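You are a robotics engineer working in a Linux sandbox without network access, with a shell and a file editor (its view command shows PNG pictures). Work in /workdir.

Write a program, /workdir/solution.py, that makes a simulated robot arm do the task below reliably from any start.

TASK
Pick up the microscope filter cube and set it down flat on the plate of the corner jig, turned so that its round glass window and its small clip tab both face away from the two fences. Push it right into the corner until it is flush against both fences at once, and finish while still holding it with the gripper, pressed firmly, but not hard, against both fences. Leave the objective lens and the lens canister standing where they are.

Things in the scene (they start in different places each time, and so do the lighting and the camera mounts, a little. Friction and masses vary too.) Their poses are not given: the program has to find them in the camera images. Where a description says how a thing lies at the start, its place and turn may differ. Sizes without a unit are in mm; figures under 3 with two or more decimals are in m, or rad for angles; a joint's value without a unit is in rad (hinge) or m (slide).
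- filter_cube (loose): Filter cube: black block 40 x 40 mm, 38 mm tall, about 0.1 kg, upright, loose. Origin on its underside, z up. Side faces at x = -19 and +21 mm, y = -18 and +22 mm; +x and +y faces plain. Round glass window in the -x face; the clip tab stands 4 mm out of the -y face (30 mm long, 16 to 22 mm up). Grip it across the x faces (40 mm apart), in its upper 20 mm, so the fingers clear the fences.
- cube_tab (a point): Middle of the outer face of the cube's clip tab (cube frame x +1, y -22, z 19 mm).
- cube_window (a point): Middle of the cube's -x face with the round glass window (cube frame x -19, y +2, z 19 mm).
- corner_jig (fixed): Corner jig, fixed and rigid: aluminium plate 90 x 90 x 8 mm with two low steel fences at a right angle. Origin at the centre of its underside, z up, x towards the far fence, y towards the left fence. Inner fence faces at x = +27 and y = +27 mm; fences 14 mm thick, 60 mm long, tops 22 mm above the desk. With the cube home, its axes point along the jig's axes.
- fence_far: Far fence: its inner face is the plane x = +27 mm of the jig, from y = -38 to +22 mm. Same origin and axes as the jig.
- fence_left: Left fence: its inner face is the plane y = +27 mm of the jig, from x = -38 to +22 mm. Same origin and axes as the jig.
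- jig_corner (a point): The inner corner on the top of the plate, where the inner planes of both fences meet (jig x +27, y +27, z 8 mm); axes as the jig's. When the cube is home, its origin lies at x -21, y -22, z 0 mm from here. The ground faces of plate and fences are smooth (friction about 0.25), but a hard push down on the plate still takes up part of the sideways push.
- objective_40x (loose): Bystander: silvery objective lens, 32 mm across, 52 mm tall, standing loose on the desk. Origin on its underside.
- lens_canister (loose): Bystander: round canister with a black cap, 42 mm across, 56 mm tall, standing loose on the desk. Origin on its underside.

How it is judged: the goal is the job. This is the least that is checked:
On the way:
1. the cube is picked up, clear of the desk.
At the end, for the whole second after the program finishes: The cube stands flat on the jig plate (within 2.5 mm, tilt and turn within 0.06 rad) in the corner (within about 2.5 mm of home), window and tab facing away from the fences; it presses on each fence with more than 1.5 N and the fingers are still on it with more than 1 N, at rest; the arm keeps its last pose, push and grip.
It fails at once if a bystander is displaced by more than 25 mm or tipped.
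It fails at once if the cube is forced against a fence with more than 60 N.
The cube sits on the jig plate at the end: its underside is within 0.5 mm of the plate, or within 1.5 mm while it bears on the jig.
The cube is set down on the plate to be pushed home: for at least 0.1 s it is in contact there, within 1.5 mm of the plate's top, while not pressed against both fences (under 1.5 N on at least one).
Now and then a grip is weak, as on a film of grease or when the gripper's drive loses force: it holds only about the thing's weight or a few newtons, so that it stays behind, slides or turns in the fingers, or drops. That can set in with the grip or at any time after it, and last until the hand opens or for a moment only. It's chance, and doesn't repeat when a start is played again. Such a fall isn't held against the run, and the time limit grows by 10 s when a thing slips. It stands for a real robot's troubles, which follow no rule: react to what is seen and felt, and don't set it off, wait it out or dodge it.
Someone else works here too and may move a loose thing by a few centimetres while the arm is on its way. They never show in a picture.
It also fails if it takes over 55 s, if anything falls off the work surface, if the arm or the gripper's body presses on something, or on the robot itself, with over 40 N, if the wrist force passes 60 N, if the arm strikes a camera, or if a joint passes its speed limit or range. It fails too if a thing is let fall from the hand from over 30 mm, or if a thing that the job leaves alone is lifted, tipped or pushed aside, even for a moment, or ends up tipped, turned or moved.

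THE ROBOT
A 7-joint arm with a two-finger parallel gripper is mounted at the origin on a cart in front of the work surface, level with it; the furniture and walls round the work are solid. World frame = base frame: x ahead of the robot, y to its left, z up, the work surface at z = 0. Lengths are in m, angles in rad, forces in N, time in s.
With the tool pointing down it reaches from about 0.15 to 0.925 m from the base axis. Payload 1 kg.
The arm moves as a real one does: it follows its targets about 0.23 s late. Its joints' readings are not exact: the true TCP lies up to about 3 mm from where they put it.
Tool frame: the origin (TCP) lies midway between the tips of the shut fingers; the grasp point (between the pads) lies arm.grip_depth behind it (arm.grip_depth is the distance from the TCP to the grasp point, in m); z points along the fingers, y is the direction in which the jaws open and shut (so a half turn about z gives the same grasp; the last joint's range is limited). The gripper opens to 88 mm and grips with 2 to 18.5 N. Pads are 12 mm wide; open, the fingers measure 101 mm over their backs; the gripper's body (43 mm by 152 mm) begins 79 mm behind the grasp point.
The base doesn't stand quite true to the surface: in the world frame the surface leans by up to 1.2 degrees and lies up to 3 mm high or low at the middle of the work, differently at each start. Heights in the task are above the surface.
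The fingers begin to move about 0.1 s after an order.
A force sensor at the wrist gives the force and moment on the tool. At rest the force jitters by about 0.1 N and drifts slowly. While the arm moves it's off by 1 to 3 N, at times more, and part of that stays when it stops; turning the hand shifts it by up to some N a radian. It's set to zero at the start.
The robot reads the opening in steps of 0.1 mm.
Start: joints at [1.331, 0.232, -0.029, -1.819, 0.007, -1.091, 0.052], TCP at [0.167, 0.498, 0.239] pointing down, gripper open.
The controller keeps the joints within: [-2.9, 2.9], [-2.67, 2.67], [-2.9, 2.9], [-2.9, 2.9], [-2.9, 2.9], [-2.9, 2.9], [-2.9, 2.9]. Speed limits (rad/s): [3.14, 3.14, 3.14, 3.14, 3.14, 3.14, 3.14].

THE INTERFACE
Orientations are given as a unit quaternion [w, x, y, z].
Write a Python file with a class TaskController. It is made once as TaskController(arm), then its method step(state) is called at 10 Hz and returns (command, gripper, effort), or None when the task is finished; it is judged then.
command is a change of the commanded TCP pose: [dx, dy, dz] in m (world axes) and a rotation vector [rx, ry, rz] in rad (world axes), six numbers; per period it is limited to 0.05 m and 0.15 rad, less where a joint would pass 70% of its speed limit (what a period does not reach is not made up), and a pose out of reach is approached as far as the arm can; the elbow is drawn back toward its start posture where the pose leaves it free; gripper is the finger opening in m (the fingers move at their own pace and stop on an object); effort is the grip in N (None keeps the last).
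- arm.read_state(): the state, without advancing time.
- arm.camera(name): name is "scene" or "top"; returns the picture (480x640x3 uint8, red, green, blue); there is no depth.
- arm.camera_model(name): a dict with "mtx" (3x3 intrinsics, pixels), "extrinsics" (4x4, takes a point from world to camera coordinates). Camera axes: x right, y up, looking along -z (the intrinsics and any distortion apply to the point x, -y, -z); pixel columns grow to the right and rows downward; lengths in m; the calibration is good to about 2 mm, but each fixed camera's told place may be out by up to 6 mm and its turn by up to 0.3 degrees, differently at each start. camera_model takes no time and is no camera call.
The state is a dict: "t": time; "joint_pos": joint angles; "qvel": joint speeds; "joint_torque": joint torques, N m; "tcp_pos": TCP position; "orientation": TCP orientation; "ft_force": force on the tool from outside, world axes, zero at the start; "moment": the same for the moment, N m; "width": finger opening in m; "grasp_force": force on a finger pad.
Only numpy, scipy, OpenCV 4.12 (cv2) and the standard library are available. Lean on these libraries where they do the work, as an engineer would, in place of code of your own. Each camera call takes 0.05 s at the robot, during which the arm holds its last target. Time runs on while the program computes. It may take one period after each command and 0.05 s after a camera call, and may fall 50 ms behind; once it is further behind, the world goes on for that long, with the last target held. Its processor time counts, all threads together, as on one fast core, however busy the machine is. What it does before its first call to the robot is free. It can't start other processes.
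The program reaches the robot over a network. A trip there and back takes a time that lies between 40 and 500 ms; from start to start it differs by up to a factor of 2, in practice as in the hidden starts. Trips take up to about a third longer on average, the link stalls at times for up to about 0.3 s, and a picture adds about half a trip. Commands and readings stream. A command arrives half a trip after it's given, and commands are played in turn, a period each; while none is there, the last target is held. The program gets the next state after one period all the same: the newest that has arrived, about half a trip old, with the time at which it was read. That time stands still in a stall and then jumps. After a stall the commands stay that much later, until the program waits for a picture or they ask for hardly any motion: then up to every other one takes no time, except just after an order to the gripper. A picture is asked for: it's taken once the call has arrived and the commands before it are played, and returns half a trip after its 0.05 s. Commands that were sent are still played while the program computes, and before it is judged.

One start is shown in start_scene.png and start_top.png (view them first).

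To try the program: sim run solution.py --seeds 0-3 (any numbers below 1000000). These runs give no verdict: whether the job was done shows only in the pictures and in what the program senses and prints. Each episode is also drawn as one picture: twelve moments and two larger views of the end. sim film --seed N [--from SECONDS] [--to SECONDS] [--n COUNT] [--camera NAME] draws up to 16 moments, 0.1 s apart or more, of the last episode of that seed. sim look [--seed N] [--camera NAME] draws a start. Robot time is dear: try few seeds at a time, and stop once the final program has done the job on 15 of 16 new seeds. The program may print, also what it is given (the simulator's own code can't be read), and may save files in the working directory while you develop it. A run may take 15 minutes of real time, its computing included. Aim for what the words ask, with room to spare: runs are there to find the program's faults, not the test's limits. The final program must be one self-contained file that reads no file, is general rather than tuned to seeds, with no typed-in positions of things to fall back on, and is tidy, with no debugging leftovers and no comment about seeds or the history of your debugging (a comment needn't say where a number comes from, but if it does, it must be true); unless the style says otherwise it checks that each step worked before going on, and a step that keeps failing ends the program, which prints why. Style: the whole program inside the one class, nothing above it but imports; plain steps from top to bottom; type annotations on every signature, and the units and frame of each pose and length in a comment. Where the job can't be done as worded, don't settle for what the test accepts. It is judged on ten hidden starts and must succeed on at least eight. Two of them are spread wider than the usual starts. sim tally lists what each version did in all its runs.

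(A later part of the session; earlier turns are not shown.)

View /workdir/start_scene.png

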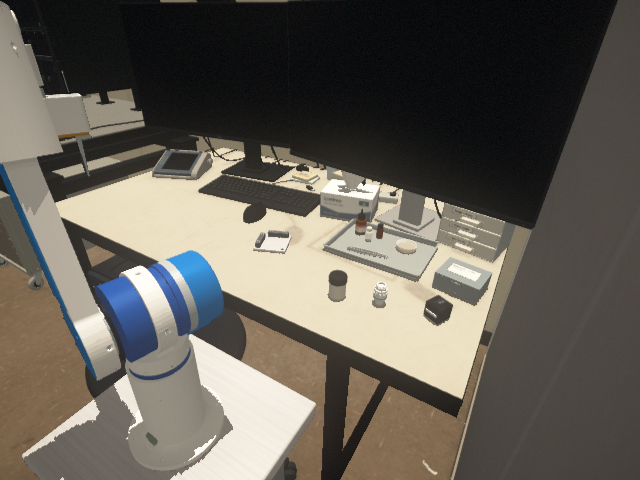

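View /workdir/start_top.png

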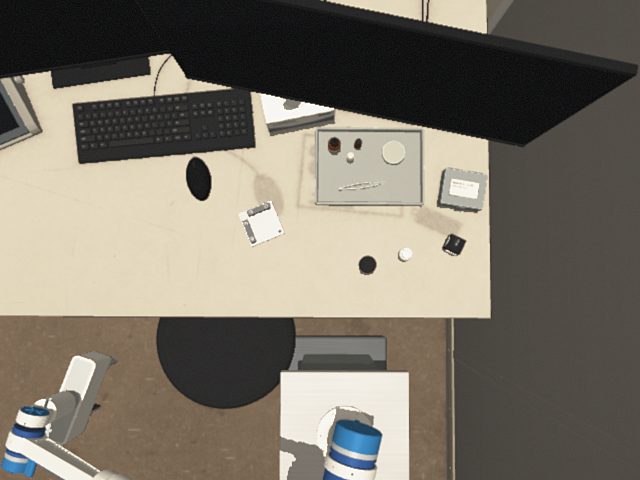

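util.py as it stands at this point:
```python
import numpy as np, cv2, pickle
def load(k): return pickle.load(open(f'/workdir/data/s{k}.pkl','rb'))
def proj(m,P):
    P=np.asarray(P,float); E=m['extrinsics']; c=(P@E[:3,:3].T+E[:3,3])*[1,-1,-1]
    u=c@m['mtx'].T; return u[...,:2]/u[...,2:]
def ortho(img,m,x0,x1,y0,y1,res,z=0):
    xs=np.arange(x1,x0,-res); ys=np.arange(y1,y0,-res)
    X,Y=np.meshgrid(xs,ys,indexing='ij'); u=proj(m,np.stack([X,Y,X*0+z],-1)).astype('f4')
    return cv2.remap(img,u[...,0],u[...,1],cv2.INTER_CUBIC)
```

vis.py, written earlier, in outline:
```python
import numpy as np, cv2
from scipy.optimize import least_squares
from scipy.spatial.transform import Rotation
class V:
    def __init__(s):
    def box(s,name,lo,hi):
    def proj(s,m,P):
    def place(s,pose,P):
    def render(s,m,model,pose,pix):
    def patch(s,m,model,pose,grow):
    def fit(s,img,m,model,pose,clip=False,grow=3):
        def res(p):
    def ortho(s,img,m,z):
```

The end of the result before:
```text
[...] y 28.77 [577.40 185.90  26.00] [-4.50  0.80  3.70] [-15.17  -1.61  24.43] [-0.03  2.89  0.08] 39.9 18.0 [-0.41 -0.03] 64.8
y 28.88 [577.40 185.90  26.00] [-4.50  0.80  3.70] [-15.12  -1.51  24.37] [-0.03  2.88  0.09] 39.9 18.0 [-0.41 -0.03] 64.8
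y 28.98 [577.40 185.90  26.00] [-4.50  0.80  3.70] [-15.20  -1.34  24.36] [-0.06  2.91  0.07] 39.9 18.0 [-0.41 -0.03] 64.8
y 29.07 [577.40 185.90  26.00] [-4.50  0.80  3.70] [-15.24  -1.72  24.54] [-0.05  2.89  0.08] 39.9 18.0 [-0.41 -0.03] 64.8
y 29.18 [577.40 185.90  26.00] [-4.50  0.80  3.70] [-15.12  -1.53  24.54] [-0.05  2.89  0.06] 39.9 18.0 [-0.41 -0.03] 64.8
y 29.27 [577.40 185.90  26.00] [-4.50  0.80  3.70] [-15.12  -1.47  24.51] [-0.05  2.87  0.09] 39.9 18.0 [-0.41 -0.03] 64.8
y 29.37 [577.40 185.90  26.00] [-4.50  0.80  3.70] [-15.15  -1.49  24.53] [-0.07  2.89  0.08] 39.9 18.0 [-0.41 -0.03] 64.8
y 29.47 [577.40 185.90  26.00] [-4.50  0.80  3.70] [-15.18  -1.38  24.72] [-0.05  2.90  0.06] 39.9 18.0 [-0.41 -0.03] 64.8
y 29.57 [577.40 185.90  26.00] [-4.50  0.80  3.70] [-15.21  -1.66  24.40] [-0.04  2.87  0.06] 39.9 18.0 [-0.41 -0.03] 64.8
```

```bash
cd /workdir; cp exp.pkl exp0.pkl; python3 -c "
from util import *
log,pics,m=pickle.load(open('exp.pkl','rb'))
o=[]
for i in (1,2,4,5,6,7,8,9):
    t,s,st=pics[i]; r=[]
    for n,im in(('top',t),('scene',s)):
        c=proj(m[n],st['tcp_pos']); x,y=c.round().astype(int)
        a=cv2.resize(im[y-60:y+44,x-52:x+52],None,fx=4,fy=4,interpolation=cv2.INTER_CUBIC); cv2.circle(a,(int((c[0]-x+52.5)*4),int((c[1]-y+60.5)*4)),3,(255,0,0),-1); r.append(a)
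    o.append(np.hstack(r))
cv2.imwrite('pics/a.png',np.vstack([np.hstack(o[i:i+2]) for i in range(0,8,2)])[...,::-1])
"
```

View /workdir/pics/a.png

View /workdir/pics/film_13_0.png

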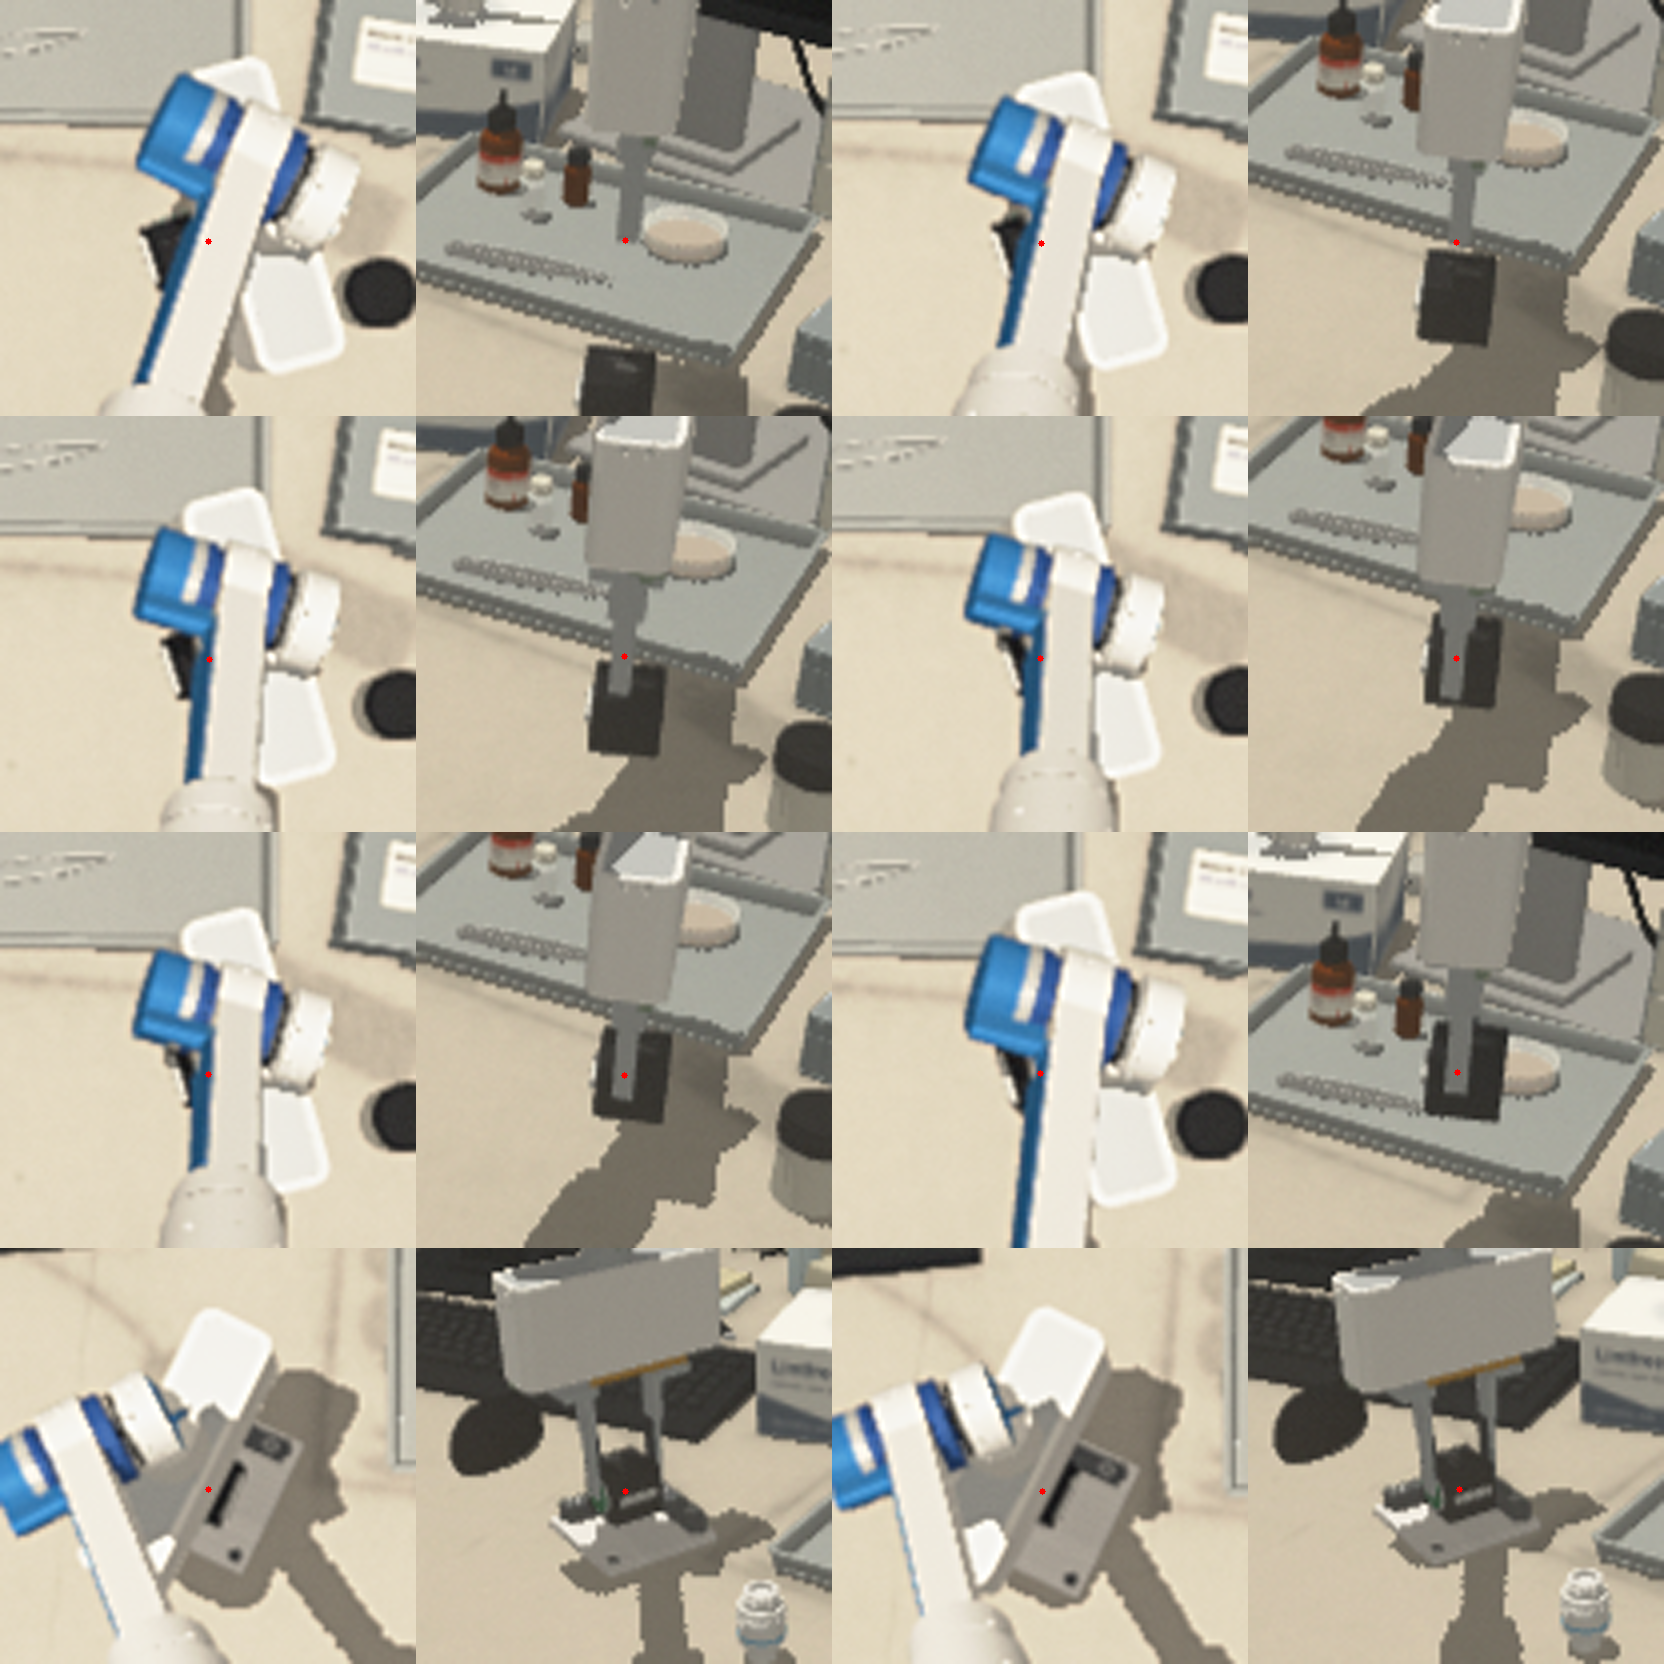

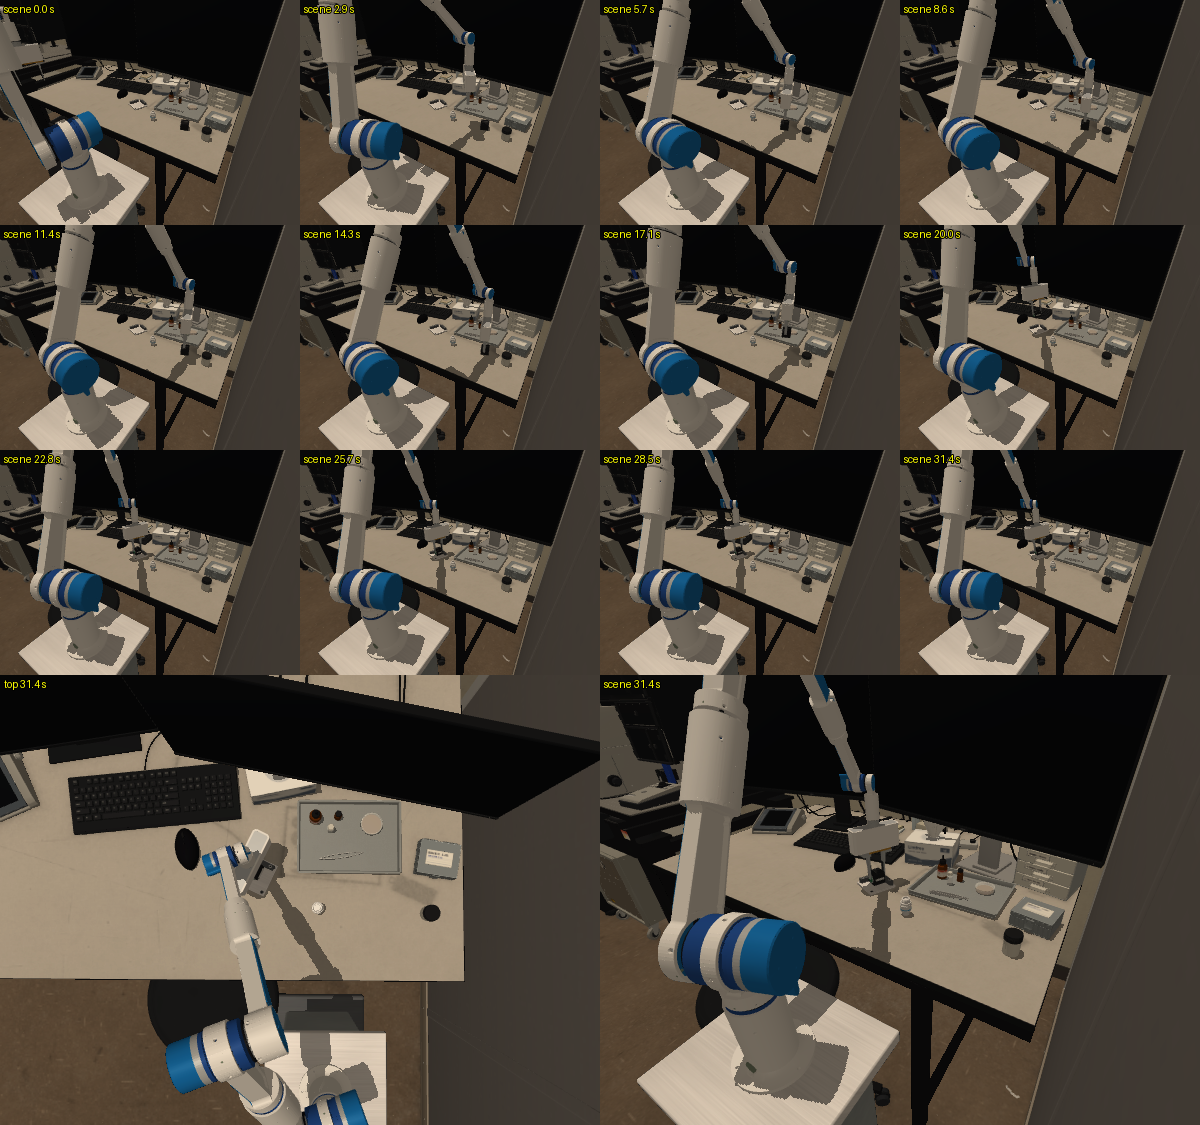

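```bash
cd /workdir; cat > t2.py <<'E'
from util import *; from vis import *
v=V()
P={0:(.4917,-.1532,3.4234),1:(.4445,.0994,2.9971),2:(.4599,-.0395,1.2169),3:(.4098,-.2007,.9125),4:(.4612,-.0212,5.7303),5:(.4847,-.0348,4.0484),8:(.4709,-.2078,3.66),9:(.4899,.0981,4.5812),10:(.4622,-.162,5.379)}
g=np.arange(-30,30.1,.25)/1e3; X,Y=np.meshgrid(g,g); acc=[]
for k,(x,y,a) in P.items():
    d=load(k); u=v.proj(d['top_m'],v.place(np.array([x,y,0,a]),np.stack([X,Y,X*0+.038],-1))).astype('f4')
    o=cv2.remap(d['top'],u[...,0],u[...,1],cv2.INTER_LINEAR).astype(float); acc.append(o)
m=np.mean(acc,0); np.set_printoptions(linewidth=200); print(m[::8,::8,1].astype(int))
J={0:(.5684,.1879,5.8416),1:(.5512,.2527,.4054),3:(.3988,.2524,.0755),4:(.6398,.1658,5.9001),5:(.5082,.1531,6.0847),6:(.566,.1951,6.169),7:(.4377,.2783,6.0376),8:(.4444,.1398,.256)}
X,Y=X*2,Y*2; acc=[]
for k,(x,y,a) in J.items():
    d=load(k); u=v.proj(d['top_m'],v.place(np.array([x,y,0,a]),np.stack([X,Y,X*0+.02],-1))).astype('f4')
    acc.append(cv2.remap(d['top'],u[...,0],u[...,1],cv2.INTER_LINEAR).astype(float))
top=cv2.resize(np.hstack([m,np.mean(acc,0)]).astype('u1'),(1200,600))
ob=[(271,158),(1010,198),(1639,158),(382,511),(1054,531),(1421,573),(490,879),(990,884),(1602,922),(406,1237),(1056,1263),(1457,1241)]; r=[]
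for k,(u,w) in enumerate(ob):
    d=load(k); c=proj(d['top_m'],[.7-w%358*.0014,.4-u%572*.0014,0]).round().astype(int); im=d['top'][c[1]-14:c[1]+14,c[0]-14:c[0]+14]
    print(k,im[11:17,11:17].mean((0,1)).round(),np.median(d['top'][280:310,100:450],(0,1)))
    r.append(cv2.resize(im,(200,200),interpolation=cv2.INTER_NEAREST))
cv2.imwrite('pics/a.png',np.vstack([top,np.hstack(r[:6]),np.hstack(r[6:])])[...,::-1])
E
python3 t2.py
```

View /workdir/pics/a.png

```text
[[223 222 222 222 222 222 221 219 219 220 220 220 219 217 218 218 219 219 220 219 217 216 217 219 220 221 222 224 223 223 223]
 [223 222 222 222 222 222 220 213 212 212 213 213 213 212 211 211 212 213 213 212 212 211 212 214 216 217 219 223 223 223 223]
 [223 223 222 221 219 218 216 206 202 204 206 206 206 205 206 205 205 205 206 206 205 205 206 208 214 215 216 220 223 223 223]
 [221 222 223 219 213 205 193 183 188 197 203 204 207 205 203 198 200 196 203 201 202 201 196 194 201 206 211 215 221 223 223]
 [216 218 218 215 200 175 151 142 159 176 186 193 193 194 189 189 181 182 189 189 183 184 171 163 167 191 206 213 221 223 223]
 [212 214 214 206 185 142 104  95 107 123 129 127 128 130 128 124 125 130 134 128 124 126 118 103 120 156 197 215 223 223 223]
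 [212 212 209 200 174 117  67  50  56  61  64  63  62  65  63  61  61  62  61  62  63  63  60  56  76 130 185 212 224 224 223]
 [213 212 208 198 165 102  54  41  41  43  42  43  43  43  42  43  42  42  42  42  42  42  41  41  60 115 178 212 223 224 223]
 [213 213 208 195 159 105  56  42  43  43  45  46  45  46  46  46  45  45  44  44  44  43  42  42  60 114 180 216 224 224 223]
 [212 211 206 193 160 111  63  44  44  45  47  49  50  49  49  49  48  48  47  46  45  44  43  43  62 115 181 215 225 225 223]
 [212 211 205 190 159 115  67  46  44  45  47  51  52  50  50  49  49  49  47  46  46  45  43  44  63 115 176 213 224 225 224]
 [213 211 202 185 157 119  72  46  44  45  47  50  52  51  50  50  49  48  47  46  46  46  44  45  64 116 172 209 224 224 224]
 [213 211 200 180 156 123  75  47  44  45  46  50  54  54  57  58  55  50  47  46  45  45  44  43  64 114 174 206 221 224 224]
 [212 208 196 182 161 123  78  47  44  45  47  51  57  61  71  80  73  59  49  46  46  45  43  43  63 116 175 206 222 224 223]
 [212 208 198 185 161 125  73  47  44  45  47  51  56  69  93 108  99  72  52  45  46  46  43  43  64 120 180 210 222 224 221]
 [213 209 200 185 167 124  71  46  43  45  46  50  56  74 105 129 115  80  54  45  45  46  43  43  64 120 181 212 223 223 219]
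 [213 210 199 186 168 128  76  46  43  45  46  49  55  72 103 126 113  80  54  46  45  45  44  42  65 119 183 215 222 219 215]
 [212 210 199 185 166 129  73  46  43  45  46  50  54  66  95 114 106  77  54  45  45  45  44  43  67 124 186 215 220 216 213]
 [212 206 197 182 156 119  67  46  44  46  46  49  53  63  84 104 102  81  55  46  45  46  44  43  68 129 184 214 218 215 212]
 [211 207 198 179 149 109  65  44  44  46  46  49  53  61  84 106 107  85  59  46  45  45  44  44  66 126 184 211 216 213 212]
 [211 210 200 182 149 103  61  43  44  46  47  48  51  60  84 108 110  89  58  46  45  45  44  44  65 124 183 209 214 213 212]
 [211 208 199 187 152 100  56  42  44  46  47  49  52  59  82 102 102  80  56  46  44  45  43  43  66 124 183 208 214 213 213]
 [212 207 200 192 156  99  53  41  43  44  44  48  49  53  69  83  81  63  49  44  43  43  41  42  65 124 181 210 213 214 213]
 [218 215 206 197 163 104  58  41  40  40  42  45  45  45  52  59  56  50  43  42  40  40  39  42  66 124 184 211 215 213 212]
 [219 219 217 209 181 126  79  61  55  55  57  60  58  57  58  59  61  58  59  56  56  55  56  60  84 138 195 216 216 213 212]
 [219 220 220 215 200 168 138 123 113 108 114 117 115 112 116 115 114 113 113 113 109 109 117 119 136 173 208 219 218 214 212]
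 [218 219 218 215 211 203 193 186 182 179 180 185 183 183 184 184 183 181 181 179 180 179 185 189 195 209 222 223 222 216 213]
 [217 218 216 214 213 215 214 215 216 213 216 214 215 215 215 217 215 214 215 216 213 216 222 222 223 223 224 224 223 219 213]
 [217 217 216 213 214 215 216 217 217 217 217 216 218 219 219 219 219 219 219 221 220 220 224 225 224 224 223 223 223 220 215]
 [216 216 216 216 218 218 219 219 219 219 217 218 219 222 221 222 221 221 221 222 222 221 222 223 223 223 223 223 223 219 215]
 [216 216 216 216 218 218 219 219 220 220 220 219 221 222 222 222 223 222 222 222 222 222 222 222 222 222 222 223 223 221 218]]
0 [246. 246. 242.] [227. 216. 191.]
1 [242. 240. 229.] [230. 216. 181.]
2 [243. 240. 231.] [233. 222. 198.]
3 [247. 247. 246.] [229. 218. 198.]
4 [230. 231. 229.] [238. 230. 211.]
5 [237. 239. 241.] [239. 230. 205.]
6 [226. 225. 226.] [224. 215. 194.]
7 [229. 229. 229.] [222. 212. 187.]
8 [231. 231. 229.] [239. 230. 200.]
9 [232. 232. 232.] [225. 214. 187.]
10 [244. 244. 241.] [238. 226. 203.]
11 [238. 235. 227.] [228. 217. 193.]
```

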